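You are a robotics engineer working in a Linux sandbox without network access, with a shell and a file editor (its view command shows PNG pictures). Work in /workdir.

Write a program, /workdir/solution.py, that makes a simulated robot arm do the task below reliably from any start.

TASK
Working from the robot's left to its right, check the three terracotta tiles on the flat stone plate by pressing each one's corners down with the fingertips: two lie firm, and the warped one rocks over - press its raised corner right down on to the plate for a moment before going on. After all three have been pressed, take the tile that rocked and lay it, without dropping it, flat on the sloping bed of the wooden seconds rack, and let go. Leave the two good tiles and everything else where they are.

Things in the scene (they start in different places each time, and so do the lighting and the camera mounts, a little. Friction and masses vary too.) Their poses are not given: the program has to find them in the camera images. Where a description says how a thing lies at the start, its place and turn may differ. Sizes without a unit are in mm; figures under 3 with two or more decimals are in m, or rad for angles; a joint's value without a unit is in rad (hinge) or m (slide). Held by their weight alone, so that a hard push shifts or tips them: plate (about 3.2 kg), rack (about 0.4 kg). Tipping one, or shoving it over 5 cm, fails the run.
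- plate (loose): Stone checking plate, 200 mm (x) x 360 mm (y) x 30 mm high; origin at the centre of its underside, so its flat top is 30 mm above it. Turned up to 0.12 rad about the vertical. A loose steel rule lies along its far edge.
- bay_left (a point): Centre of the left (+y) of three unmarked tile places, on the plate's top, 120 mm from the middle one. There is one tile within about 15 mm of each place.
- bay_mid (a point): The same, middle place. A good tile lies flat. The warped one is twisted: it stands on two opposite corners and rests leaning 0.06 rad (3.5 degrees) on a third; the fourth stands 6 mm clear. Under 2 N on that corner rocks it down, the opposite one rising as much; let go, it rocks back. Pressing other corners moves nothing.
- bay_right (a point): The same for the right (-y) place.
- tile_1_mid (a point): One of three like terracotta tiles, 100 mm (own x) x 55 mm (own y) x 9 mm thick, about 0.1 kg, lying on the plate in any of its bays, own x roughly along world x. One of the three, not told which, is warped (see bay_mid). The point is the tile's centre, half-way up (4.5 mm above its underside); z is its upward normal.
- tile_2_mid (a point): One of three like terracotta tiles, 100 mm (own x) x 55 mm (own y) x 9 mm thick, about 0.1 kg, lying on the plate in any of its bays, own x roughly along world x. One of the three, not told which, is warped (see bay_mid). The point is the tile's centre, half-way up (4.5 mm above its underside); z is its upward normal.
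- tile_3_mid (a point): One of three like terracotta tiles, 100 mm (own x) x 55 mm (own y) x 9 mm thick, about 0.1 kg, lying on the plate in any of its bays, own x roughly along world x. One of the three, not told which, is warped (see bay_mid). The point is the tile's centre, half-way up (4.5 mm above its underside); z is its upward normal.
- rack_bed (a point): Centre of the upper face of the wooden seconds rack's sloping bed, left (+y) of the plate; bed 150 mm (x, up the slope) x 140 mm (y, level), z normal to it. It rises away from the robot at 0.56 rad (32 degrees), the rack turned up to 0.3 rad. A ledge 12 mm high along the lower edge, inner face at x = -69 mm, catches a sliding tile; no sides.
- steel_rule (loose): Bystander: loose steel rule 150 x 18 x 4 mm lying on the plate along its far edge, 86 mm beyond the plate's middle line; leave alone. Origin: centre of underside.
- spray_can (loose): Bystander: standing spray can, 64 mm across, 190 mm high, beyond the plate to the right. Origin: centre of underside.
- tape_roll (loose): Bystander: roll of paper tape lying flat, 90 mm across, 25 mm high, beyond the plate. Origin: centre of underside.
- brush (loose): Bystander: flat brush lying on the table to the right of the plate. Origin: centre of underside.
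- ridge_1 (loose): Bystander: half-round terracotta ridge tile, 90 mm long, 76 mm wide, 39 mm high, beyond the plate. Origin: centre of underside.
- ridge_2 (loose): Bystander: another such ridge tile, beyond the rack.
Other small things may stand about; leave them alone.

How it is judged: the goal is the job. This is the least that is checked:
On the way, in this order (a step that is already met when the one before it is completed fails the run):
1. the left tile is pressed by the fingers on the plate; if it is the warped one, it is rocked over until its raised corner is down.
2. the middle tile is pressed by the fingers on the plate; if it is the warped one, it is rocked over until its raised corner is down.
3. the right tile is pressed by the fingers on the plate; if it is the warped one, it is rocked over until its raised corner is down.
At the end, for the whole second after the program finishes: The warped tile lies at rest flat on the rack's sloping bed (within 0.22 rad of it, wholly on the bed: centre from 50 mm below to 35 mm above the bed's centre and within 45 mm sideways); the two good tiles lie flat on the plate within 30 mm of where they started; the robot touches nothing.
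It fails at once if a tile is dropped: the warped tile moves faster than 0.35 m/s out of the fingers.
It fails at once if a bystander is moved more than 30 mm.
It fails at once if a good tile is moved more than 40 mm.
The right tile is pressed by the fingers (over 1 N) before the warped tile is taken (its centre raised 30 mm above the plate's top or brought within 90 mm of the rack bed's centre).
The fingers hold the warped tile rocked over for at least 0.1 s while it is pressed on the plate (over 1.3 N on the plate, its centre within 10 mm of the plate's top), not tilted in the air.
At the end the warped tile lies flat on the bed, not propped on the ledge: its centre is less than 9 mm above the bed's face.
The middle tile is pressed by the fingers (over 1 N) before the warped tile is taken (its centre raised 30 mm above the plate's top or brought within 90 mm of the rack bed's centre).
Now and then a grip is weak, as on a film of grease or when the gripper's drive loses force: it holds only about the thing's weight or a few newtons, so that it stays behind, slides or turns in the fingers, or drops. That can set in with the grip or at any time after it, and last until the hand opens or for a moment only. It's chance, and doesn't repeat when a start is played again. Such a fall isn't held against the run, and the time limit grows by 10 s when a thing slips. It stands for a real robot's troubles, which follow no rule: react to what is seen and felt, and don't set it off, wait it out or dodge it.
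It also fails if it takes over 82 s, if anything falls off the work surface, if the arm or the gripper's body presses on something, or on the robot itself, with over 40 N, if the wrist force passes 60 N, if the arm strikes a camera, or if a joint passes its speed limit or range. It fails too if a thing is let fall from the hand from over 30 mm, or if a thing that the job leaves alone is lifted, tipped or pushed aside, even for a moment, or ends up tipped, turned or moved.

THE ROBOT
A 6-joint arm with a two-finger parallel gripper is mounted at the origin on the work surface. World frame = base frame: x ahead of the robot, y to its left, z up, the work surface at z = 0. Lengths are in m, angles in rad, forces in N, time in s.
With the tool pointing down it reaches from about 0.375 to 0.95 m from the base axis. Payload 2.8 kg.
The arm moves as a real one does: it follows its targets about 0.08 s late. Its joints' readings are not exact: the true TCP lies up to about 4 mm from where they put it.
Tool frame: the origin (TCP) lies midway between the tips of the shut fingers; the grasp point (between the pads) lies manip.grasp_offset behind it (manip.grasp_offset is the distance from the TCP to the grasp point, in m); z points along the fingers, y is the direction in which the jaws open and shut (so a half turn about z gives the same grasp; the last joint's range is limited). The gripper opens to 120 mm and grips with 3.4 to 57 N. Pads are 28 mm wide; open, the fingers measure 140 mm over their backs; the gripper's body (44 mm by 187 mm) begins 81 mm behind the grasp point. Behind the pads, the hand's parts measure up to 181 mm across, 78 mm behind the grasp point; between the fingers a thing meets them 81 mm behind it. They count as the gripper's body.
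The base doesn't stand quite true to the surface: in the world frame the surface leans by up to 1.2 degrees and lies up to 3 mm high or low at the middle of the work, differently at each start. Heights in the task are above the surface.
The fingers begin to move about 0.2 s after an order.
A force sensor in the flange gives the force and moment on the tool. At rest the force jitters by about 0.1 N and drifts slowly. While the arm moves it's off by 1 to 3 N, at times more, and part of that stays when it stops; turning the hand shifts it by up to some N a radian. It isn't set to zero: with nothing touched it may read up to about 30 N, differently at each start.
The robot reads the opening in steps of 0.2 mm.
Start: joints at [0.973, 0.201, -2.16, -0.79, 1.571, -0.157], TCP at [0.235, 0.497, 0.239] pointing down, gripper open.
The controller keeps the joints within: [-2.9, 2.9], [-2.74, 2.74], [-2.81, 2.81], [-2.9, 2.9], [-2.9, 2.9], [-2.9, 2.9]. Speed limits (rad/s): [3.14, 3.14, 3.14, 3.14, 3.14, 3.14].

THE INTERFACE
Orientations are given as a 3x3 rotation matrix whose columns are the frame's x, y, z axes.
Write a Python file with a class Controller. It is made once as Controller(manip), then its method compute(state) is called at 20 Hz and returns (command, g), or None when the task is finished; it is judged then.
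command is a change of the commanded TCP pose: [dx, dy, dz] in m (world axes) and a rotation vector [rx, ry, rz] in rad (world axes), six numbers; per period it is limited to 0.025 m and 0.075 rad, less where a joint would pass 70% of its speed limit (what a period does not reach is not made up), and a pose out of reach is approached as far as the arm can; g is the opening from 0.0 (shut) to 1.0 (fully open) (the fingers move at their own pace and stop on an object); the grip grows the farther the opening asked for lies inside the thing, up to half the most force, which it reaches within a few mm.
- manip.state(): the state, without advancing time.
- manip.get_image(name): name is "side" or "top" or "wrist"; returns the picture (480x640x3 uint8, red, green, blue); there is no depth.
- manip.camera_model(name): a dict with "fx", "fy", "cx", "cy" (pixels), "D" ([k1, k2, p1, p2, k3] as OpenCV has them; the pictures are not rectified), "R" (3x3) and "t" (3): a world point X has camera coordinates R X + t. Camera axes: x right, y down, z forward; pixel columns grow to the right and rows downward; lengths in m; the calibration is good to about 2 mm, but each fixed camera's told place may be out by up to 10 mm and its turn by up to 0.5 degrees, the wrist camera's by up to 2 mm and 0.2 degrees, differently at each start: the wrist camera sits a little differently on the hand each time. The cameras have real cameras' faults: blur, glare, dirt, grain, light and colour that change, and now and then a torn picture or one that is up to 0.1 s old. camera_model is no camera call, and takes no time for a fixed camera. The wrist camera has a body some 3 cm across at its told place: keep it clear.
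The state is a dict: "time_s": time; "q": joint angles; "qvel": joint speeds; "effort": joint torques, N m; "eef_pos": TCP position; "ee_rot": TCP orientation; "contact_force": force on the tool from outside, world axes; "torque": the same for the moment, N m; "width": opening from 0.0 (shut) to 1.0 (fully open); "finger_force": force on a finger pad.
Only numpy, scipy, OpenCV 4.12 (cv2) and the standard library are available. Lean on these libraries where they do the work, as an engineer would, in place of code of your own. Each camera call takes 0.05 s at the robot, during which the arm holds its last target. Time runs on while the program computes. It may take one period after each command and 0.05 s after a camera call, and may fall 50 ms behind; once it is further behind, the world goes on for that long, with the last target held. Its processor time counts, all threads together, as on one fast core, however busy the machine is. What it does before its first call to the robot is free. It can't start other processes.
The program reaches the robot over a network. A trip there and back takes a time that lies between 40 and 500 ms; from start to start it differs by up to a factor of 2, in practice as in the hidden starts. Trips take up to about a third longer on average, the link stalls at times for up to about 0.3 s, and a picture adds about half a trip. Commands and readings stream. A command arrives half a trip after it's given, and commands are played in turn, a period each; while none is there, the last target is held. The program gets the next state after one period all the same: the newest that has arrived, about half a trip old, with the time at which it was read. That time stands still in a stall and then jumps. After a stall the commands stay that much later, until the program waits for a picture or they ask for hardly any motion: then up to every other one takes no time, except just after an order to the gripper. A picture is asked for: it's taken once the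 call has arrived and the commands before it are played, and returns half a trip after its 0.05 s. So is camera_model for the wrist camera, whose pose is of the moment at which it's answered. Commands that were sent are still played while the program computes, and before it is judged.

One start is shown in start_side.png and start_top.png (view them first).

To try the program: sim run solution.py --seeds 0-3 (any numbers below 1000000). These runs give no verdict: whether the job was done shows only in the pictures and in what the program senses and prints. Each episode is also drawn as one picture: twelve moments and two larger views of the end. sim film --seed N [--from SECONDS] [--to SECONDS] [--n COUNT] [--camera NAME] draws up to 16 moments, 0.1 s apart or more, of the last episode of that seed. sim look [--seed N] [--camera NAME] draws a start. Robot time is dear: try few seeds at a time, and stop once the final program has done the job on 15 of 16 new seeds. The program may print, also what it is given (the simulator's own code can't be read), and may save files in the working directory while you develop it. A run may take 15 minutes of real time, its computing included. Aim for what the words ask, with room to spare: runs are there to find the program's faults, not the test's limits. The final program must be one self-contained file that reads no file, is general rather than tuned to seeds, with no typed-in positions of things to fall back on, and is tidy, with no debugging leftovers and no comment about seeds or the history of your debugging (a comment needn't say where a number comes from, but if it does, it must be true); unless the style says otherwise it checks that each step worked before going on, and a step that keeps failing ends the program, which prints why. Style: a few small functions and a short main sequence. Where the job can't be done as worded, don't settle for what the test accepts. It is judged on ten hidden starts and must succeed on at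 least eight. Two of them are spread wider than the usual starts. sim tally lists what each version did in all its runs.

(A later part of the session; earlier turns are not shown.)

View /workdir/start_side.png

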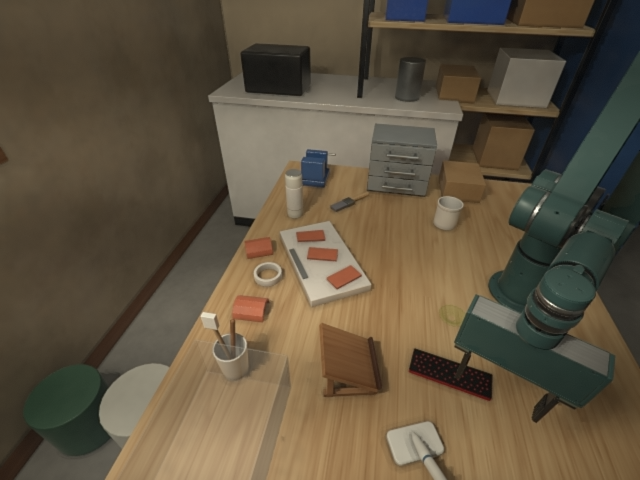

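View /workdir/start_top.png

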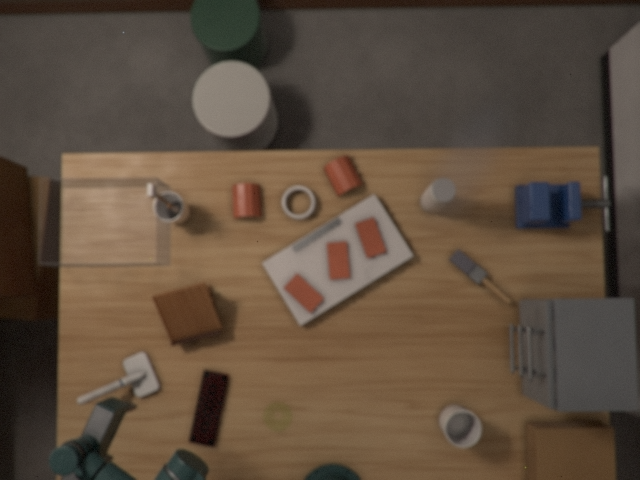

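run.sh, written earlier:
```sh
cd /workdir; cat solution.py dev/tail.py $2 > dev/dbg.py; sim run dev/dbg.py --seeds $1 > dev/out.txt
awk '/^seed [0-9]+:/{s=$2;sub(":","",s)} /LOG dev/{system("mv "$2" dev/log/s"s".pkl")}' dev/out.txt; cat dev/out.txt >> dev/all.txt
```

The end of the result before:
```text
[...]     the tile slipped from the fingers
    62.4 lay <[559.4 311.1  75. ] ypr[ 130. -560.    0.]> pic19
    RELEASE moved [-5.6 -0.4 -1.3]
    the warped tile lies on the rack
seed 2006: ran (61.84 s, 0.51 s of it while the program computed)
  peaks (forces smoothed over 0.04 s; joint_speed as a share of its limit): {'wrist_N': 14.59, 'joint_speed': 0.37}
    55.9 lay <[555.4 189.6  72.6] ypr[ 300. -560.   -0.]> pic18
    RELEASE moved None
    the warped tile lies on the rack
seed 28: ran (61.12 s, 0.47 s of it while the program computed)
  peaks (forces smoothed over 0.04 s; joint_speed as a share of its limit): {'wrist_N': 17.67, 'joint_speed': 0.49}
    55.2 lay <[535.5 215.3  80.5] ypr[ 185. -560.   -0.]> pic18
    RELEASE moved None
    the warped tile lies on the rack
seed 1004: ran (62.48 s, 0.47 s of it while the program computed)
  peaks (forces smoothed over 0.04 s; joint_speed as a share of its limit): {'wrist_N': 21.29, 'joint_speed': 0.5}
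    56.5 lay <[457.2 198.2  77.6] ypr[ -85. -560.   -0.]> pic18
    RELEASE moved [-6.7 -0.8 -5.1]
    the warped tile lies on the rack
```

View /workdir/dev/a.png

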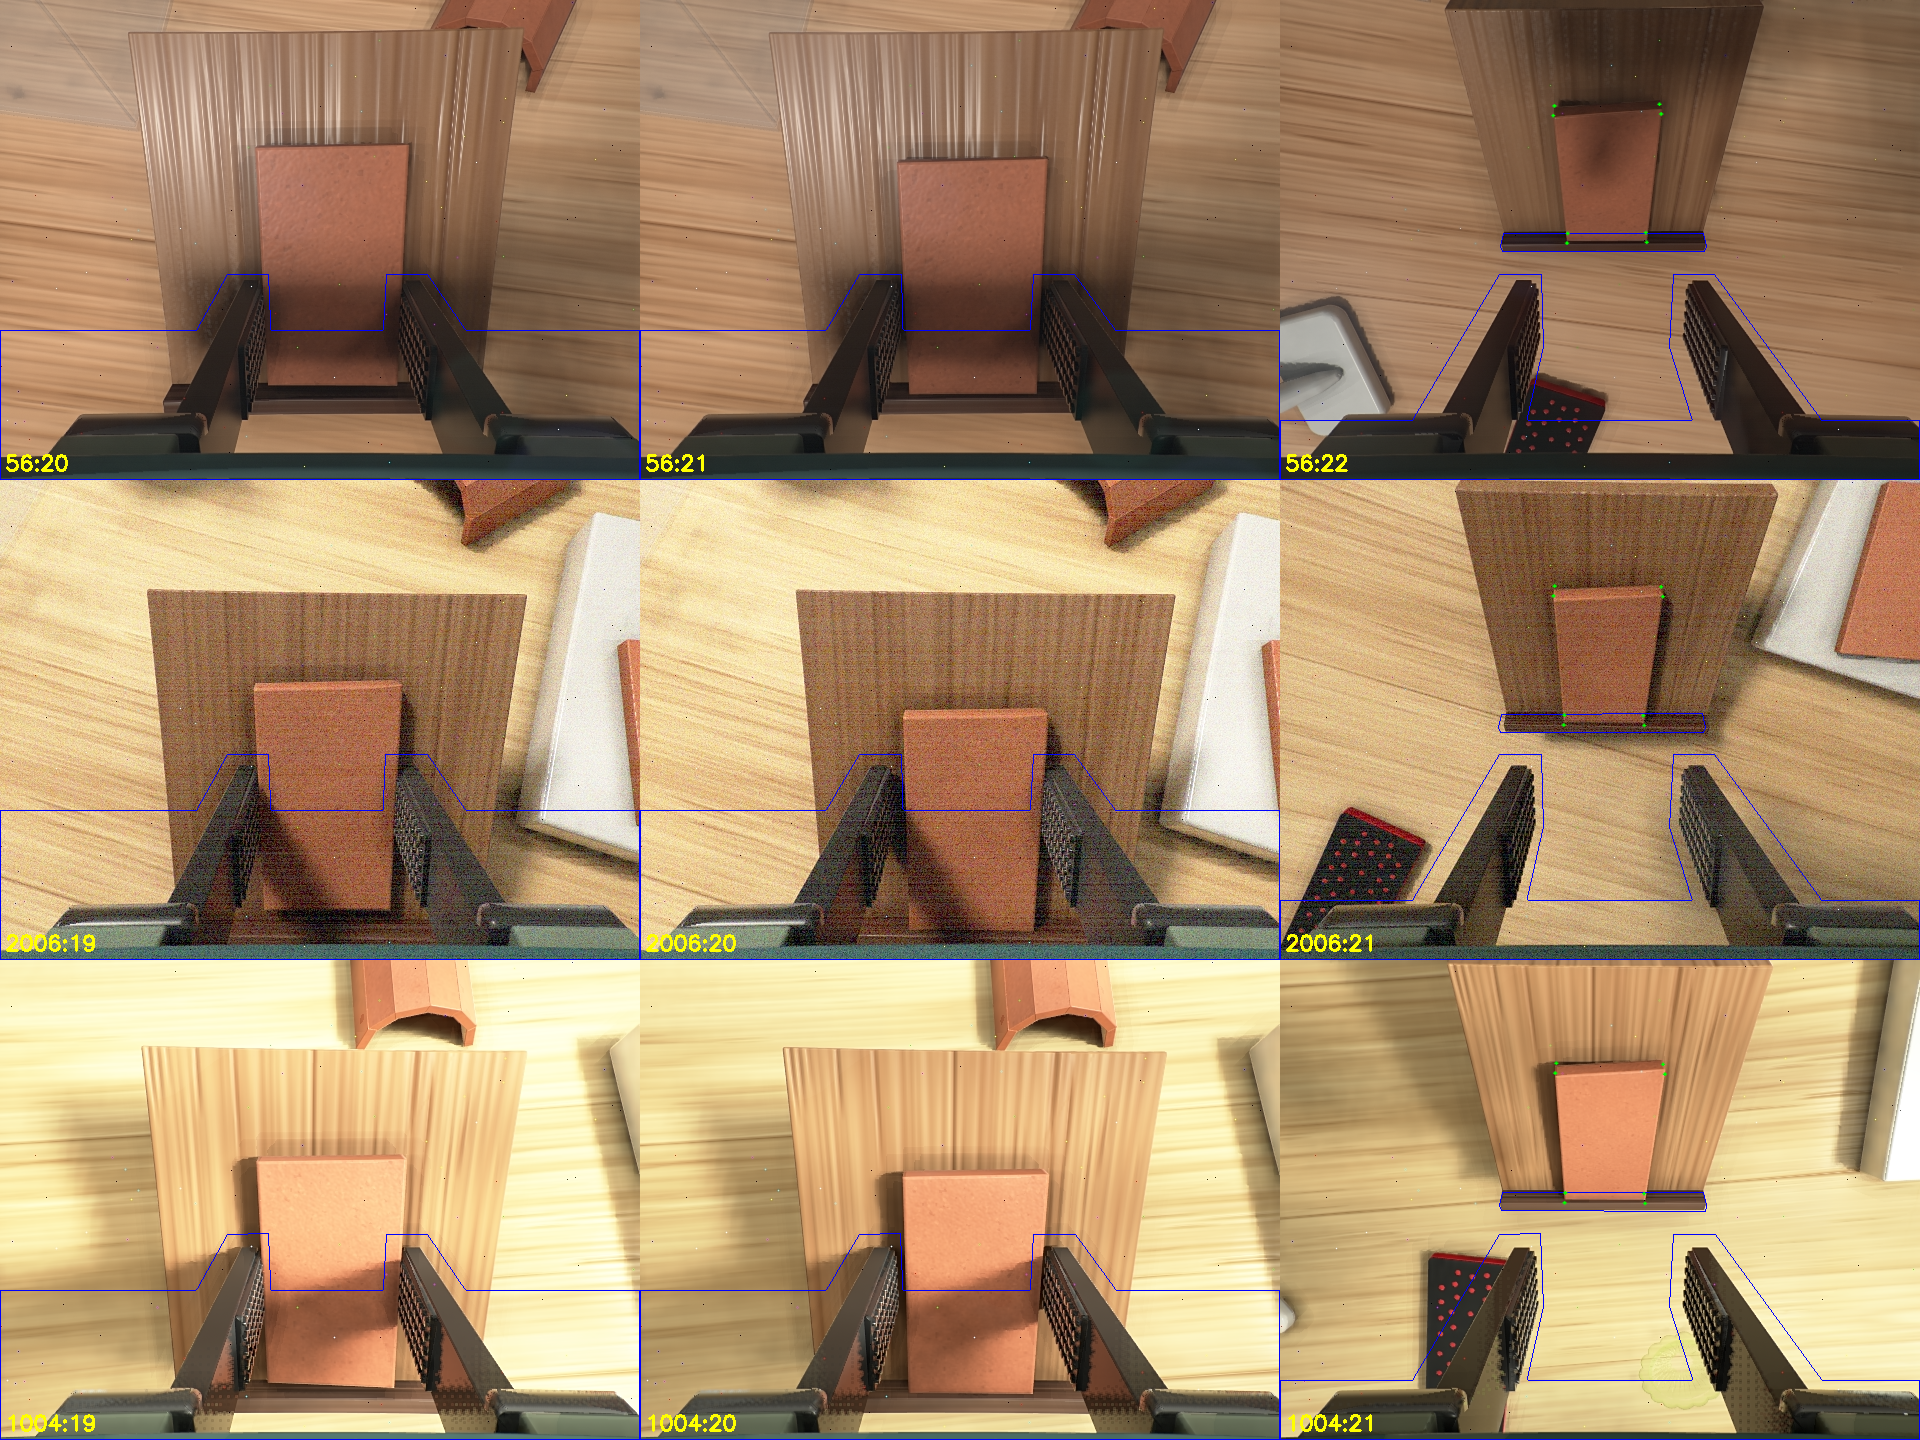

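```bash
cd /workdir; PYTHONPATH=dev python3 - <<'E'
from ed import *
fn('lay','''
def lay(arm, held, bed):
    """Lower the tile behind the ledge, bring it up to the ledge and set it down; returns the bed's pose as felt."""
    def height():
        return relative(compose(arm.pose, held), bed).p[2] - TILE[2] / 2

    normal = bed.R[:, 2]
    for gap in (0.01, 0.002):
        yield from arm.move(*hand_for(bed, held, gap, 0.006), speed=0.025)
    yield from arm.wait(0.2)
    if not (yield from arm.touch(-normal, 0.02, 3.5, 0.005)):
        raise Failure("the rack's bed is not where it was seen")
    if not arm.holds_tile():
        return bed
    if height() > 0.0035:       # it met the bed with one end: press until it swings flat
        yield from arm.touch(-normal, height(), 8.0, 0.005)
        if arm.holds_tile() and height() > 0.01:
            raise Failure("the tile does not go down flat on the bed, and would fall if let go")
    return Pose(bed.p + UP * min(height(), 0.004) / normal[2], bed.R)
''')
rep("lay(arm, held, bed, sight)","lay(arm, held, bed)")
rep("def rack_tile(arm, guess, good, cans, bed, sight)","def rack_tile(arm, guess, good, cans, bed)")
rep("cans, bed, sight)","cans, bed)")
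save()
E
bash dev/run.sh 2006,28,1004,60 dev/rel.py; grep -E "^seed.*:|peaks|RELEASE|lies|stopped|slipped| lay" dev/out.txt | grep -v drawn; python3 dev/show.py 28:-3,-2,-1 2006:-3,-2,-1 1004:-3,-2,-1 60:-3,-2,-1
```

View /workdir/dev/a.png

```text
seed 2006: ran (62.52 s, 0.57 s of it while the program computed)
  peaks (forces smoothed over 0.04 s; joint_speed as a share of its limit): {'wrist_N': 15.85, 'joint_speed': 0.37}
    56.6 lay <[556.6 187.   72.5] ypr[ 285. -560.   -0.]> pic18
    RELEASE moved [-6.6 -0.4 -0.6]
    the warped tile lies on the rack
seed 28: ran (60.54 s, 0.47 s of it while the program computed)
  peaks (forces smoothed over 0.04 s; joint_speed as a share of its limit): {'wrist_N': 16.26, 'joint_speed': 0.49}
    54.6 lay <[535.3 215.2  80.2] ypr[ 185. -560.   -0.]> pic18
    RELEASE moved [-5.8  1.3  0.1]
    the warped tile lies on the rack
seed 1004: ran (63.07 s, 0.38 s of it while the program computed)
  peaks (forces smoothed over 0.04 s; joint_speed as a share of its limit): {'wrist_N': 20.37, 'joint_speed': 0.5}
    57.0 lay <[456.9 198.3  74.3] ypr[ -85. -560.   -0.]> pic18
    RELEASE moved [-5.5  0.9 -5.5]
    the warped tile lies on the rack
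seed 60: ran (63.26 s, 0.42 s of it while the program computed)
  peaks (forces smoothed over 0.04 s; joint_speed as a share of its limit): {'wrist_N': 15.4, 'joint_speed': 0.49}
    57.9 lay <[435.7 157.   75.7] ypr[ 255. -560.   -0.]> pic18
    RELEASE moved [-5.4  1.7  0.1]
    the warped tile lies on the rack
```

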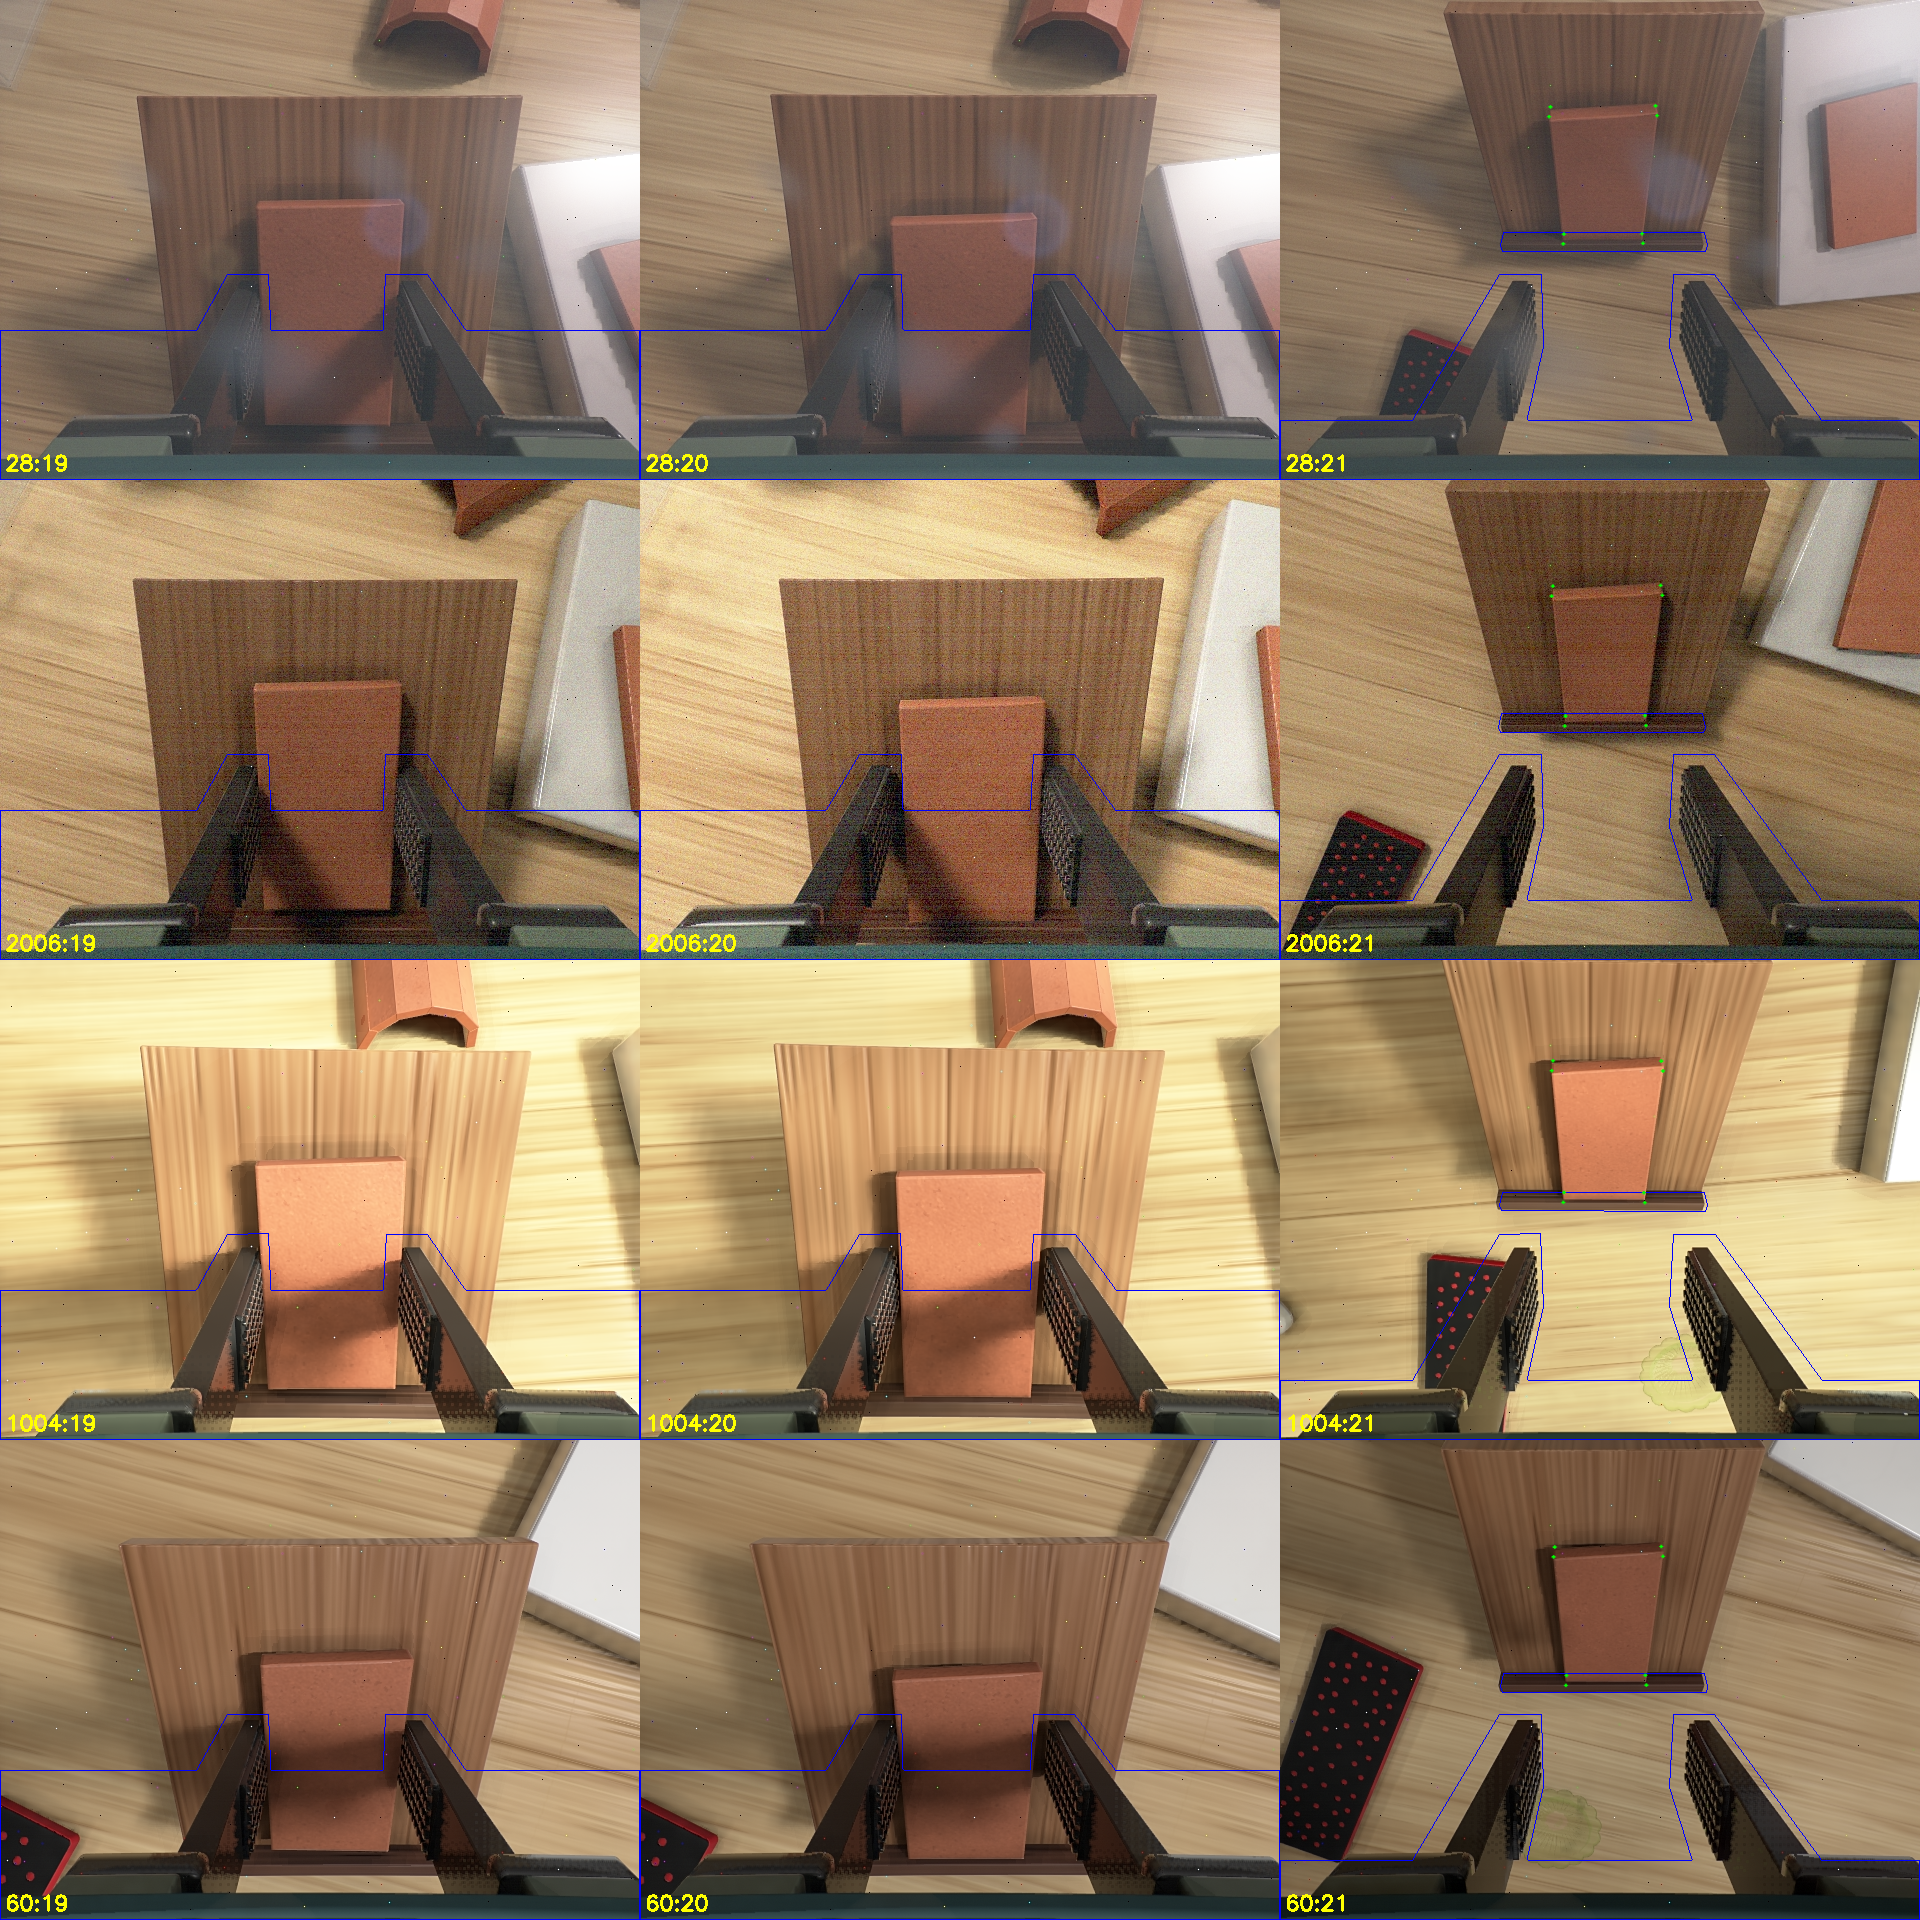

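```bash
cd /workdir; sed -i 's/for gap in (0.01, 0.002):/for gap in (0.01, 0.0):/' solution.py; awk 'length>120' solution.py; sim run solution.py --seeds 3000-3007 | tee dev/f3.txt | grep -v -E "drawn|printed"; python3 dev/ends.py dev/f3.txt
```

View /workdir/dev/a.png

```text
seed 3000: ran (53.9 s, 0.58 s of it while the program computed)
  peaks (forces smoothed over 0.04 s; joint_speed as a share of its limit): {'wrist_N': 13.98, 'joint_speed': 0.31}
    left tile: seen to rock by 0.1 mm, felt to be warped by 0.4 mm
    middle tile: seen to rock by 0.0 mm, felt to be warped by 0.6 mm
    right tile: seen to rock by 5.0 mm, felt to be warped by 5.0 mm
    the warped tile lies on the rack
seed 3001: ran (59.41 s, 0.67 s of it while the program computed)
  peaks (forces smoothed over 0.04 s; joint_speed as a share of its limit): {'wrist_N': 16.69, 'joint_speed': 0.42}
    left tile: seen to rock by 0.3 mm, felt to be warped by 0.4 mm
    middle tile: seen to rock by 0.7 mm, felt to be warped by 1.0 mm
    right tile: seen to rock by 5.8 mm, felt to be warped by 4.1 mm
    the warped tile lies on the rack
seed 3002: ran (11.38 s, 0.42 s of it while the program computed)
  peaks (forces smoothed over 0.04 s; joint_speed as a share of its limit): {'wrist_N': 2.78, 'joint_speed': 0.26}
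    stopped: the fingertips found nothing at a tile's corner
seed 3003: ran (59.16 s, 0.54 s of it while the program computed)
  peaks (forces smoothed over 0.04 s; joint_speed as a share of its limit): {'wrist_N': 10.9, 'joint_speed': 0.56}
    left tile: seen to rock by 0.6 mm, felt to be warped by 0.0 mm
    middle tile: seen to rock by 0.0 mm, felt to be warped by 0.1 mm
    right tile: seen to rock by 4.4 mm, felt to be warped by 3.1 mm
    the warped tile lies on the rack
seed 3004: ran (61.43 s, 0.56 s of it while the program computed)
  peaks (forces smoothed over 0.04 s; joint_speed as a share of its limit): {'wrist_N': 15.97, 'joint_speed': 0.51}
    left tile: seen to rock by 5.7 mm, felt to be warped by 6.5 mm
    middle tile: seen to rock by 0.7 mm, felt to be warped by 0.5 mm
    right tile: seen to rock by 1.0 mm, felt to be warped by 0.5 mm
    the warped tile lies on the rack
seed 3005: ran (60.58 s, 0.52 s of it while the program computed)
  peaks (forces smoothed over 0.04 s; joint_speed as a share of its limit): {'wrist_N': 12.25, 'joint_speed': 0.52}
    left tile: seen to rock by 1.3 mm, felt to be warped by 0.1 mm
    middle tile: seen to rock by 0.3 mm, felt to be warped by 0.1 mm
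    right tile: seen to rock by 4.5 mm, felt to be warped by 4.4 mm
    the warped tile lies on the rack
seed 3006: ran (64.19 s, 0.46 s of it while the program computed)
  peaks (forces smoothed over 0.04 s; joint_speed as a share of its limit): {'wrist_N': 18.61, 'joint_speed': 0.33}
    left tile: seen to rock by 0.2 mm, felt to be warped by 0.1 mm
    middle tile: seen to rock by 5.6 mm, felt to be warped by 4.9 mm
    right tile: seen to rock by 0.0 mm, felt to be warped by 0.0 mm
    the warped tile lies on the rack
seed 3007: ran (60.85 s, 0.45 s of it while the program computed)
  peaks (forces smoothed over 0.04 s; joint_speed as a share of its limit): {'wrist_N': 16.87, 'joint_speed': 0.33}
    left tile: seen to rock by 0.7 mm, felt to be warped by 0.3 mm
    middle tile: seen to rock by 6.5 mm, felt to be warped by 5.5 mm
    right tile: seen to rock by 2.1 mm, felt to be warped by 0.3 mm
    the warped tile lies on the rack
8 run
```

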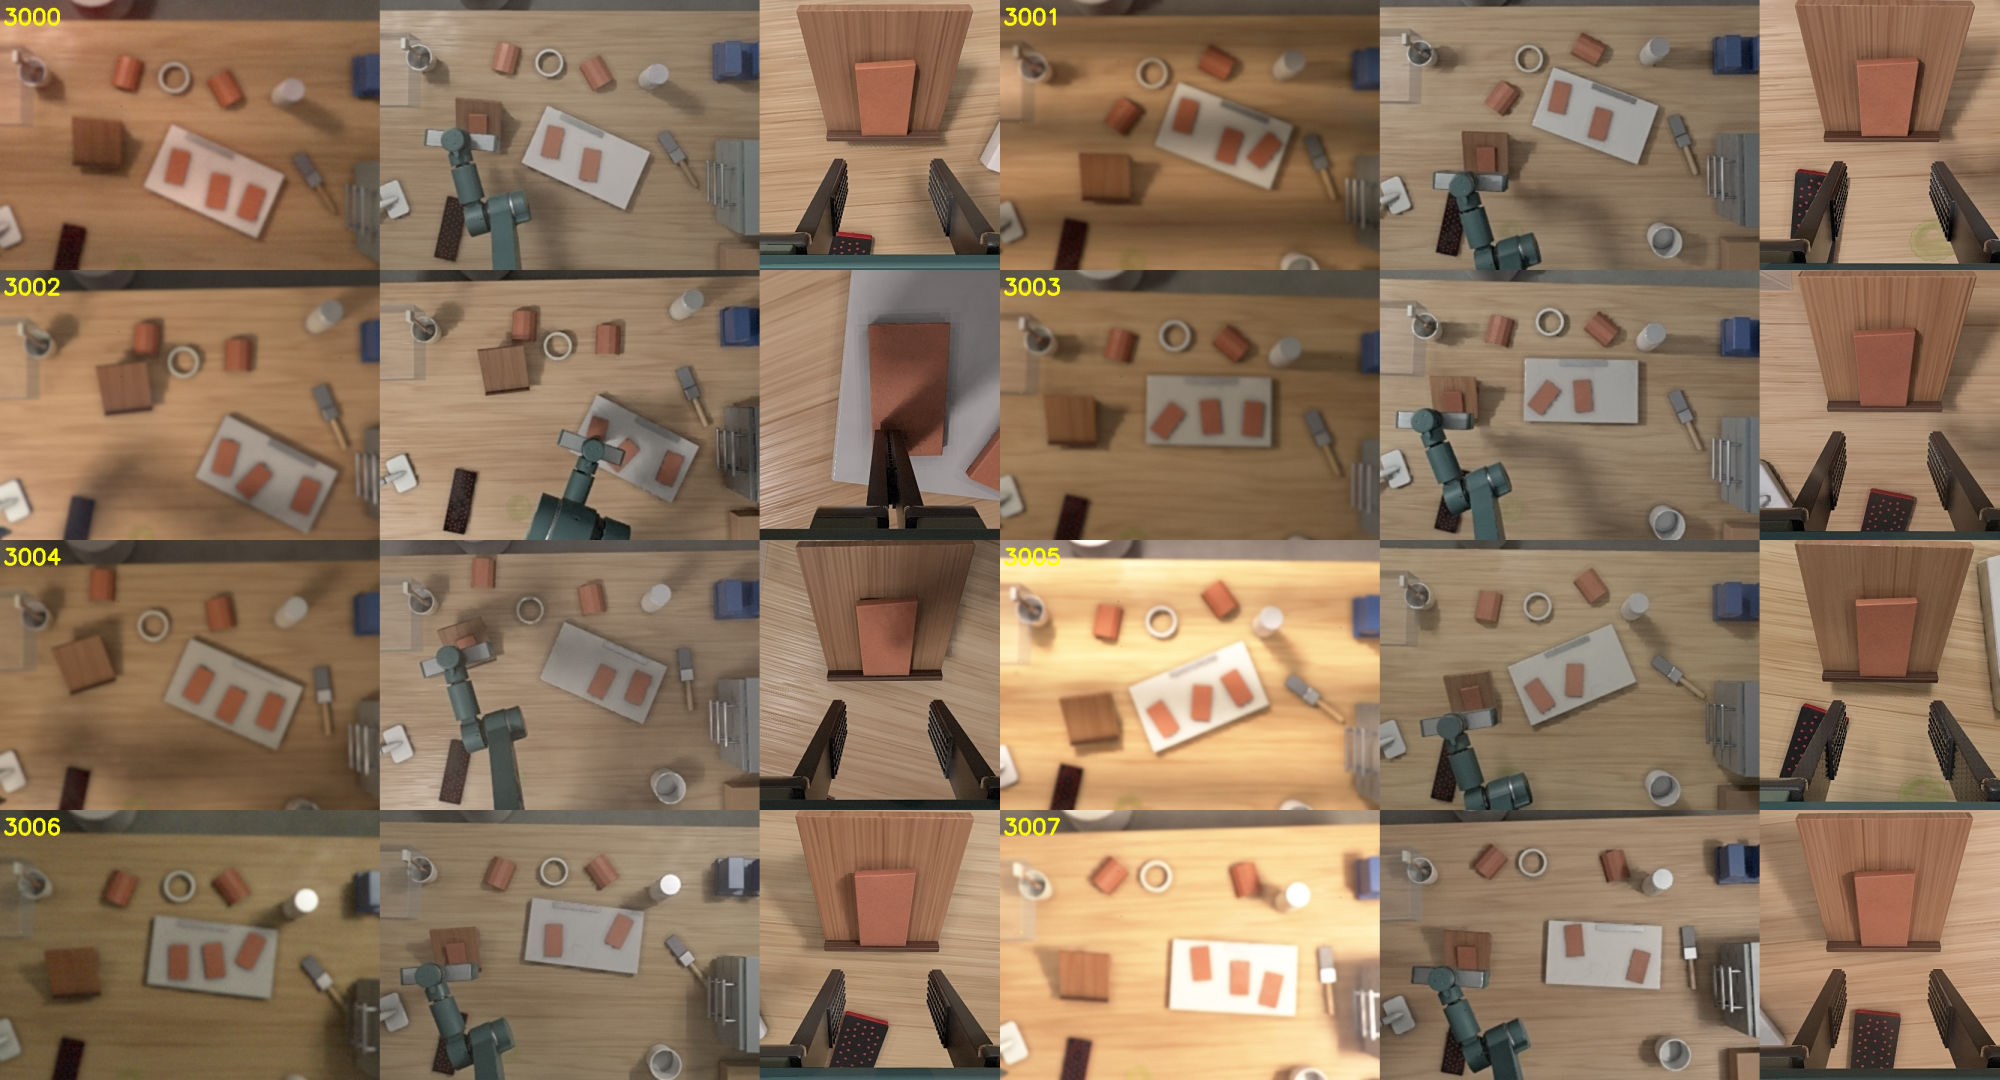

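```bash
cd /workdir; bash dev/run.sh 3002; cut -c1-200 dev/out.txt; python3 dev/show.py 3002:1,2; python3 - <<'E'
import sys,glob;sys.path.insert(0,'dev')
from show import *
L=pickle.load(open('dev/log/s3002.pkl','rb'))[0]
for st,p in L[-110::5]: print('%.2f'%st['time_s'],p*1000,st['eef_pos']*1000,st['contact_force'],round(st['finger_force'],1))
for f in sorted(glob.glob('dev/log/s*.pkl')):
    E=[e for e in pickle.load(open(f,'rb'))[2] if e[1]!='see_bed']
    if len(E)>14: print(f[8:-4],np.array([E[j+1][5][0][2]-E[j][3][0][2]-.0045 for j in (0,5,10)])*1000,end='; ')
E
```

View /workdir/dev/a.png

```text
seed 3002: ran (11.23 s, 0.34 s of it while the program computed)
  peaks (forces smoothed over 0.04 s; joint_speed as a share of its limit): {'wrist_N': 2.17, 'joint_speed': 0.25}
  printed:
    0.6 find_layout ((<[447.3 -93.9  34.5] ypr[-350.    0.    0.]>, <[ 380.6 -174.5   34.5] ypr[-830.    0.    0.]>, <[ 335.  -318.    34.5] ypr[-430.    0.    0.]>), (<[646.5 188.8  77. ] ypr[100.   
    3.9 see <[654.5 179.5  77. ] ypr[ 100. -560.   -0.]> pic1
    5.6 see <[ 455.4 -106.    49.6] ypr[-324.7    0.     0. ]> pic2
    9.8 touch False tcp [423.8 -75.8  44.2] w 0.4 ff 0.0
    stopped: the fingertips found nothing at a tile's corner
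    LOG dev/log/81472.pkl
seed 3002 drawn, picture: /workdir/pics/film_68_3002.png
1 run
4.07 [557.4 155.9 172.5] [571.4 180.9 175.8] [ 2.7 -7.1 -3.9] 0.0
4.31 [516.6  90.7 160.8] [552.6 153.6 167.7] [ 2.9 -6.1 -4.4] 0.0
4.56 [466.1  10.  146.2] [510.9  87.  156.4] [ 0.9 -7.2 -2.1] 0.0
4.82 [425.3 -55.2 134.5] [459.1   4.  142.2] [ 1.8 -7.7 -4.6] 0.0
5.06 [409.7 -80.2 130. ] [422.3 -55.6 132.7] [ 1.1 -7.2 -6.1] 0.0
5.32 [409.7 -80.2 130. ] [408.5 -80.5 130.5] [ 0.9 -7.1 -5.1] 0.0
5.84 [411.1 -79.8 121.1] [408.1 -80.  129.3] [ 1.7 -7.3 -5. ] 0.0
6.07 [420.4 -77.4  82.9] [410.2 -80.8 125.1] [ 1.5 -7.  -3.9] 0.0
6.33 [424.2 -76.5  66.3] [414.6 -76.8  83.2] [ 0.6 -6.6 -4. ] 0.0
6.54 [424.2 -76.5  58.8] [418.6 -75.4  63. ] [ 1.  -7.1 -5.2] 0.0
6.84 [424.2 -76.5  58.3] [422.7 -75.7  58.2] [ 1.4 -7.3 -4.4] 0.0
7.08 [424.2 -76.5  57.1] [423.7 -75.8  57.9] [ 1.8 -7.2 -4.4] 0.0
7.33 [424.2 -76.5  55.8] [423.8 -75.8  56.5] [ 1.2 -7.2 -4.6] 0.0
7.59 [424.2 -76.5  54.6] [423.8 -75.8  55.1] [ 1.1 -7.1 -4.7] 0.0
7.83 [424.2 -76.5  53.3] [423.8 -75.8  53.9] [ 1.4 -7.3 -4.7] 0.0
8.08 [424.2 -76.5  52.1] [423.8 -75.8  52.7] [ 1.3 -7.  -4.7] 0.0
8.34 [424.2 -76.5  51.1] [423.8 -75.8  51.4] [ 1.4 -7.  -4.9] 0.0
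8.58 [424.2 -76.5  49.8] [423.8 -75.8  50.2] [ 1.5 -6.8 -4.9] 0.0
8.82 [424.2 -76.5  48.6] [423.8 -75.8  49. ] [ 1.6 -7.  -4.5] 0.0
9.08 [424.2 -76.5  47.3] [423.8 -75.8  47.7] [ 1.4 -6.8 -4.9] 0.0
9.33 [424.2 -76.5  46.1] [423.8 -75.8  46.4] [ 1.4 -7.  -5. ] 0.0
9.57 [424.2 -76.5  44.8] [423.8 -75.8  45.2] [ 1.5 -6.5 -4.7] 0.0
s0 [0.5 2.1 1.6]; s1 [ 2.9  0.6 -0.5]; s1004 [-0.5 -1.2 -1.6]; s1007 [1.1 0.8 0.8]; s11 [1.1 2.2 3. ]; s18 [-0.  -0.5  0.6]; s2 [-1.2 -0.5 -1.6]; s2006 [-0.5 -1.4 -1. ]; s28 [0.8 0.4 2.4]; s3 [-0.6 -0.6  0.5]; s4 [4.6 3.2 2.5]; s41 [-2.  -0.4  0.9]; s5 [0.9 3.1 2.8]; s56 [1.1 1.8 0.6]; s6 [-0.2  0.8 -1.2]; s60 [-1.1  1.7  2.1]; s7 [1.4 0.1 2.3]; s8 [ 1.   0.7 -0.3]; s82 [-1.2  0.8  0.7]; s9 [ 1.7 -1.   1.1];
```

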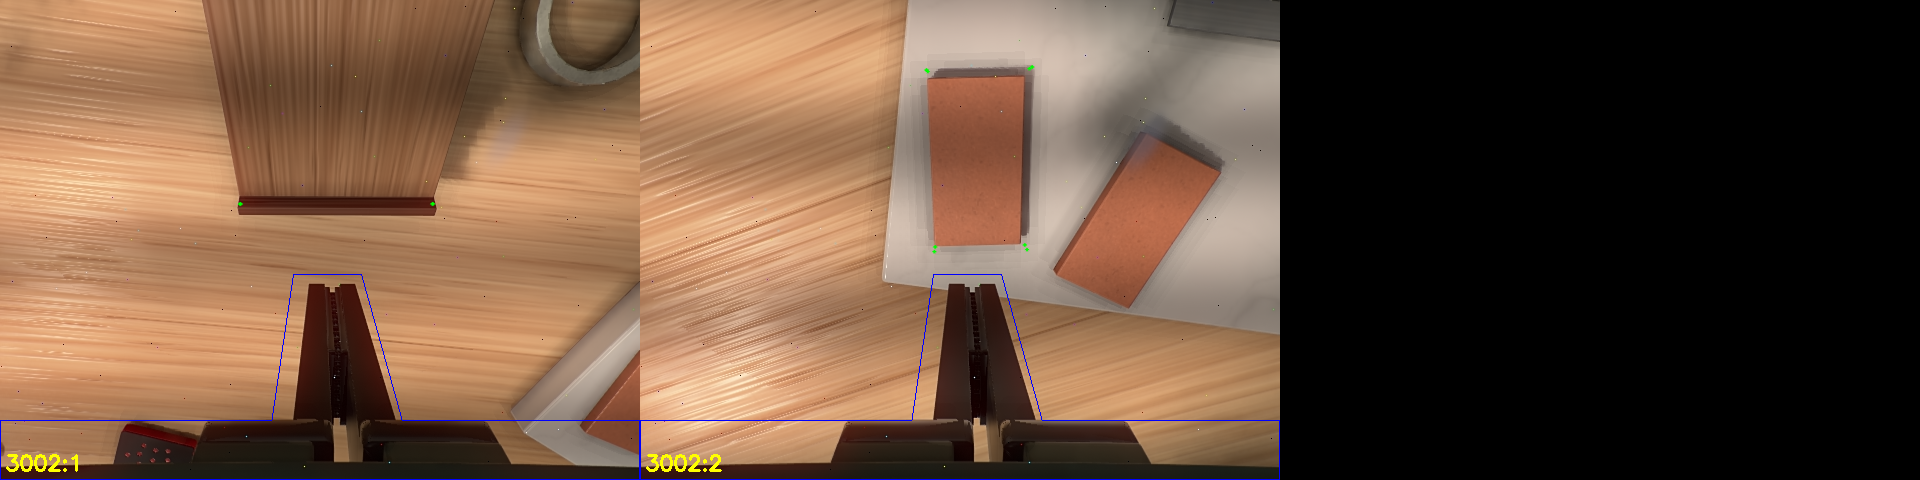

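```bash
cd /workdir; cat > dev/t13.py <<'E'
import sys,glob,pickle,numpy as np,cv2
np.set_printoptions(precision=1,suppress=True,linewidth=200)
off,w=float(sys.argv[1]),float(sys.argv[2])
src=open('solution.py').read().replace('BOX * TILE, view.log @ colour',f'BOX * TILE, np.log(np.exp(view.log)-8+{off}) @ (colour+{w}*LIGHT)');G={};exec(src,G);globals().update({k:v for k,v in G.items() if k[0]!='_'})
yy,xx=np.mgrid[:480,:640];blob=np.exp(-((xx-300)**2+(yy-200)**2)/2/130**2)[...,None]
out=f'off {off} w {w}'
for veil in ([0,0,0],[35,4,2]):
    dz=[];good=[];bad=[];nf=0
    for f in sorted(glob.glob('dev/log/s*.pkl'))[::1 if not veil[0] else 2]:
        L,P,E=pickle.load(open(f,'rb'));bed=Pose(*[e for e in E if e[1]=='see_bed'][-1][3]);E=[e for e in E if e[1]!='see_bed']
        def V(i):
            im,m,c,fr=P[i];v=View(np.clip(im+blob*veil*(1-im/255),0,255).astype(np.uint8),m,Pose(*c));v.free=fr;return v
        if len(E)<15:
            t=see_tile(V(E[0][0]),Pose(*E[0][2][0]),bed);out+=f' 3002:{t and round(t.p[2]*1000,1)}';continue
        for j in range(3):
            ev=E[5*j:5+5*j];T=np.array([e[5][0] for e in ev[1:]])
            v=V(ev[0][0]);t=see_tile(v,Pose(*ev[0][2][0]),bed)
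            if not t: dz.append(99);continue
            S=[(None,v,t)];dz.append((t.p[2]+.0045-T[:,2].mean())*1000)
            for k,e in enumerate(ev[1:]):
                v=V(e[0]);t2=fit_tile(v,t,(.005,.005,.001),FLAT)
                if t2: t=t2;S.append((k,v,t))
                else: nf+=1
            (bad if abs(T[:,2]@[500,-500,500,-500])>.15 else good).append(rocking(S,plane_through(T)[:2])*1000)
    dz=np.sort(dz);out+=f'\n   veil {veil[0]} dz {dz[:2]} {dz[-4:]} good {np.sort(good)[-3:]} warped {np.sort(bad)[:3]} nofit {nf}'
print(out)
E
export OMP_NUM_THREADS=1; printf "8 0\n40 0\n120 0\n8 .12\n8 .25\n40 .1\n500 0\n120 .08\n" | xargs -P4 -L1 python3 dev/t13.py
```

```text
off 120.0 w 0.0 3002:31.6
   veil 0 dz [-3.7 -3.3] [1.5 1.5 1.9 1.9] good [1.1 1.2 2.3] warped [2.4 2.8 2.9] nofit 1 3002:51.5
   veil 35 dz [-2.1 -1.6] [24.8 26.7 28.4 39.1] good [11.8 13.  20.4] warped [0.4 0.5 4.5] nofit 12
off 8.0 w 0.12 3002:31.7
   veil 0 dz [-3.9 -3.5] [1.4 1.5 1.8 1.9] good [1.2 2.  2.3] warped [2.5 2.7 2.9] nofit 1 3002:50.4
   veil 35 dz [-2.1 -1.4] [23.7 26.6 28.2 38.9] good [ 9.3 11.6 11.9] warped [0.5 3.  5. ] nofit 10
off 8.0 w 0.0 3002:49.6
   veil 0 dz [-3.9 -2.9] [1.8 2.  2.  2.2] good [1.2 1.3 1.5] warped [2.8 3.3 3.3] nofit 0 3002:50.9
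   veil 35 dz [-1.6 -0.4] [26.7 27.6 29.  39.5] good [7.5 7.8 9.9] warped [0.  0.3 4. ] nofit 22
off 40.0 w 0.0 3002:50.5
   veil 0 dz [-3.8 -3.1] [1.6 1.8 1.9 2. ] good [1.3 1.3 1.6] warped [2.7 3.3 3.3] nofit 1 3002:51.5
   veil 35 dz [-1.8 -0.9] [24.9 26.7 28.9 39.4] good [10.  20.7 28.2] warped [0.  0.4 4.7] nofit 19
off 8.0 w 0.25 3002:31.2
   veil 0 dz [-4.1 -3.8] [1.  1.  1.4 1.8] good [1.7 2.1 2.5] warped [2.3 2.5 2.7] nofit 8 3002:32.1
   veil 35 dz [-3.2 -2.8] [1.7 1.8 2.3 2.9] good [3.9 5.  5.6] warped [1.2 1.3 2.9] nofit 2
off 40.0 w 0.1 3002:31.5
   veil 0 dz [-3.8 -3.5] [1.3 1.4 1.7 1.8] good [1.1 2.1 2.2] warped [2.5 2.7 2.9] nofit 2 3002:50.2
   veil 35 dz [-2.4 -1.7] [15.4 15.4 16.7 26.9] good [ 5.2  5.8 30.6] warped [0.2 0.3 0.5] nofit 3
off 500.0 w 0.0 3002:30.9
   veil 0 dz [-3.7 -3.4] [1.4 1.4 1.6 1.8] good [1.2 1.6 1.9] warped [2.5 2.8 2.9] nofit 0 3002:45.4
   veil 35 dz [-2.9 -2.2] [15.8 16.4 17.  26.8] good [ 2.9  5.1 10.2] warped [1.4 1.8 3. ] nofit 2
off 120.0 w 0.08 3002:31.0
   veil 0 dz [-3.7 -3.6] [1.3 1.3 1.5 1.8] good [1.1 1.1 1.7] warped [2.6 2.8 2.9] nofit 0 3002:32.1
   veil 35 dz [-2.7 -2.4] [ 1.9  2.7 16.9 25.6] good [2.4 4.9 5.9] warped [0.1 1.7 2.4] nofit 2
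```

```bash
cd /workdir; export OMP_NUM_THREADS=1; printf "120 .12\n120 .17\n500 .06\n500 .1\n60 .16\n250 .1\n250 .14\n30 .2\n" | xargs -P4 -L1 python3 dev/t13.py
```

```text
off 120.0 w 0.12 3002:30.9
   veil 0 dz [-3.8 -3.7] [1.2 1.2 1.4 1.7] good [ 1.2  1.8 22.6] warped [2.2 2.6 2.6] nofit 2 3002:31.7
   veil 35 dz [-2.9 -2.9] [1.6 1.6 1.8 2.5] good [2.5 3.7 6.2] warped [1.8 1.9 3. ] nofit 0
off 120.0 w 0.17 3002:30.8
   veil 0 dz [-3.9 -3.9] [1.  1.  1.3 1.7] good [2.  2.2 5.8] warped [1.8 2.5 2.7] nofit 2 3002:31.3
   veil 35 dz [-3.3 -3.2] [1.2 1.5 1.5 2.2] good [1.3 2.3 4.2] warped [1.7 2.2 2.9] nofit 0
off 500.0 w 0.1 3002:30.6
   veil 0 dz [-3.8 -3.6] [1.  1.1 1.3 1.7] good [1.2 2.1 2.1] warped [2.5 2.5 2.7] nofit 0 3002:31.0
   veil 35 dz [-3.5 -3. ] [1.1 1.4 1.6 2.1] good [1.4 1.8 4.1] warped [1.8 2.2 2.3] nofit 0
off 500.0 w 0.06 3002:30.7
   veil 0 dz [-3.7 -3.6] [1.1 1.2 1.4 1.7] good [1.  1.2 1.9] warped [2.5 2.5 2.9] nofit 1 3002:31.1
   veil 35 dz [-3.2 -2.7] [1.4 1.6 1.8 2.3] good [2.  2.6 2.9] warped [1.9 2.1 2.9] nofit 0
off 60.0 w 0.16 3002:31.0
   veil 0 dz [-3.9 -3.7] [1.1 1.2 1.4 1.7] good [1.2 1.7 1.9] warped [2.2 2.6 2.9] nofit 1 3002:32.0
   veil 35 dz [-2.9 -2.8] [1.4 1.7 1.8 2.6] good [2.6 3.6 5.7] warped [1.6 1.6 3.1] nofit 0
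off 30.0 w 0.2 3002:31.1
   veil 0 dz [-4.  -3.7] [1.1 1.1 1.4 1.8] good [1.2 1.7 2. ] warped [1.6 2.6 2.6] nofit 1 3002:32.1
   veil 35 dz [-3.1 -2.8] [1.7 1.8 1.9 2.8] good [2.7 4.9 6.2] warped [1.5 2.7 3.1] nofit 1
off 250.0 w 0.1 3002:30.8
   veil 0 dz [-3.8 -3.7] [1.1 1.2 1.4 1.7] good [1.9 1.9 1.9] warped [2.5 2.5 2.6] nofit 2 3002:31.2
   veil 35 dz [-3.2 -2.9] [1.5 1.5 1.6 2.3] good [1.5 2.5 3.9] warped [1.8 2.1 3. ] nofit 0
off 250.0 w 0.14 3002:30.7
   veil 0 dz [-3.9 -3.7] [0.9 1.  1.2 1.7] good [1.9 2.1 5.8] warped [2.4 2.6 2.6] nofit 2 3002:31.0
   veil 35 dz [-3.4 -3.1] [1.  1.4 1.4 2.1] good [1.4 1.9 4.2] warped [1.7 2.3 2.3] nofit 0
```

```bash
cd /workdir; PYTHONPATH=dev python3 - <<'E'
from ed import *
rep("        self.log = np.log(cv2.medianBlur(image, 3).astype(np.float32) + 8)\n","        self.rgb = cv2.medianBlur(image, 3).astype(np.float32)\n        self.log = np.log(self.rgb + 8)\n")
rep("ON_BED = CLAY + 0.28 * LIGHT            # on the rack a tile's shadow has the tile's hue, but is darker\n","ON_WOOD = CLAY + 0.28 * LIGHT           # on wood a tile's shadow has the tile's hue, but is darker\nON_STONE = CLAY + 0.05 * LIGHT          # on the grey plate: weights on plain red, green, blue, so that glare cancels\n")
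rep("search, colour=CLAY):","search, on_wood=False):")
rep("BOX * TILE, view.log @ colour","BOX * TILE, view.log @ ON_WOOD if on_wood else view.rgb @ ON_STONE")
rep("tilt, colour=CLAY):","tilt, on_wood=False):")
rep("search, colour)","search, on_wood)")
fn('see_tile','''
def see_tile(view, guess, bed):
    """A tile near the guess: lying as the guess does if that fits, else leaning as it may."""
    view.hide(bed, LEDGE, LEDGE_SIZE)       # the ledge has the hue of a tile
    on_bed, on_bench = np.linalg.norm(guess.p - bed.p) < 0.07, guess.p[2] < PLATE[2] / 2
    rough = best(rectangles(view, 10 * (ON_WOOD if on_bed else CLAY), TILE, guess.p, 0.04, fan(guess.R, 0.3, 0.06),
                            0.0015, 0.006))
    on_wood = on_bed or on_bench
    return rough and (fit_tile(view, rough, 0.01, FLAT, on_wood) or fit_tile(view, rough, 0.01, 0.15, on_wood))
''')
rep("(0, 0, 0.02), ON_BED)","(0, 0, 0.02), True)")
rep("TILE[2] / 2 + 0.003\n","TILE[2] / 2 + 0.004\n")
rep("arm.touch(-UP, 0.015,","arm.touch(-UP, 0.03,")
rep("(min(seen, WARP) + min(felt, WARP)) / 2)","(min(seen, WARP) + 2 * min(felt, WARP)) / 3)")
save()
E
export OMP_NUM_THREADS=1; S="3 4 5 6 7 8 9 11 18 28 41 56 60 82 1004 1007 2006"; python3 dev/t10.py $S > dev/o1 & python3 dev/t13.py 0 0; wait; cat dev/o1; awk 'length>120' solution.py; sim run solution.py --seeds 3002
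```

```text
off 0.0 w 0.0 3002:30.5
   veil 0 dz [-3.7 -3.6] [1.  1.2 1.3 1.7] good [1.1 1.2 2. ] warped [2.3 2.5 2.9] nofit 0 3002:30.8
   veil 35 dz [-3.4 -2.9] [1.2 1.3 1.7 2.1] good [1.7 1.8 4.2] warped [2.  2.2 2.2] nofit 0
3 tile [ 0.1  0.2 -0.4] held [-1.8 -0.   0. ] held [-1.4 -0.   0. ] tile [ 0.6  0.3 -1.7] onbed [-22.8  -1.2   3.7] True
4 tile [-0.2 -0.   0.1] held [-1.3  0.  -0. ] held [ 0.1  0.  -0. ] tile [-0.2 -0.3 -0.2] onbed [-19.9  -2.7   4.4] True
5 tile [-0.4  0.2 -0.8] held [-0.5 -0.   0. ] held [-0.5 -0.   0. ] tile [ 0.3  0.3 -2.7] onbed [-20.7  -3.2   1.8] True
6 tile None tile [-0.4  0.3 -0.6] held [ 0.4  0.2 -0. ] tile [-0.2 -0.  -1. ] onbed [-7.4  2.8  7.6] True
7 tile [ 0.2  0.1 -0.2] tile [0.2 0.1 0. ] tile [ 0.1 -0.  -0.8] onbed [-21.5  -4.4   4.6] True
8 tile [-0.4 -0.2 -0.9] tile [-0.3 -0.1 -0.5] held [-4.2  0.   0. ] tile [-0.1 -0.1 -3.7] onbed [-38.4   2.1   6.6] True
9 tile [-0.1  0.2 -0.1] held [-4.3 -0.   0. ] tile [-0.2 -0.1 -1.6] onbed [-37.1   0.1   3.2] True
11 tile [-0.2 -0.  -0.2] held None held [-0.3 -0.   0. ] tile [-0.4 -0.7  0.9] onbed [-19.2  -3.    6.7] True
18 tile [-0.1 -0.   0.5] tile [-0.1  0.   0.5] held [-0.7 -0.   0. ] tile [-0.1 -0.1 -0.7] onbed [-18.7  -1.6   6.5] True
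28 tile [ 0.1 -0.2 -0.6] held [-0.5  0.  -0. ] tile [0. 0. 0.] onbed [-21.5   1.4   3. ] True
41 tile [ 0.1 -0.1 -0.2] held [-0.4 -0.   0. ] held [-0.2 -0.   0. ] tile [ 0.6 -0.2 -2.5] onbed [-20.1  -0.9   4.9] True
56 tile [-0.1  0.1 -0.6] tile [-0.2  0.1 -0.7] held [ 0.5  0.  -0. ] tile [0. 0. 0.] onbed [-20.4  -1.2   2.7] True
60 tile [-0.2 -0.2 -0.6] held [-2.5  0.  -0.5] tile [0. 0. 0.] onbed [-20.2  -0.6   4.8] True
82 tile [ 0.1 -0.2 -1. ] held [-0.9 -0.   0. ] held [-0.8 -0.   0. ] tile [ 0.8 -0.1 -2.3] onbed [-17.7  -1.3   4.8] True
1004 tile [-0.2 -0.2 -0.7] held [ 1. -0.  0.] tile [0. 0. 0.] onbed [-16.9  -0.3   6.4] True
1007 tile [ 0.   0.2 -0.1] held [-0.8  0.   0. ] tile [ 0.   0.3 -1.6] onbed [-19.2   0.6   3.9] True
2006 tile [-0.1  0.2 -0.7] held [-0.7  0.   0. ] tile [0. 0. 0.] onbed [-17.8  -1.5   6.9] True
seed 3002: ran (60.67 s, 0.58 s of it while the program computed)
  peaks (forces smoothed over 0.04 s; joint_speed as a share of its limit): {'wrist_N': 16.31, 'joint_speed': 0.41}
  printed:
    left tile: seen to rock by 0.0 mm, felt to be warped by 0.5 mm
    middle tile: seen to rock by 4.0 mm, felt to be warped by 5.1 mm
    right tile: seen to rock by 0.0 mm, felt to be warped by 0.6 mm
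    the warped tile lies on the rack
seed 3002 drawn, picture: /workdir/pics/film_69_3002.png
1 run
```

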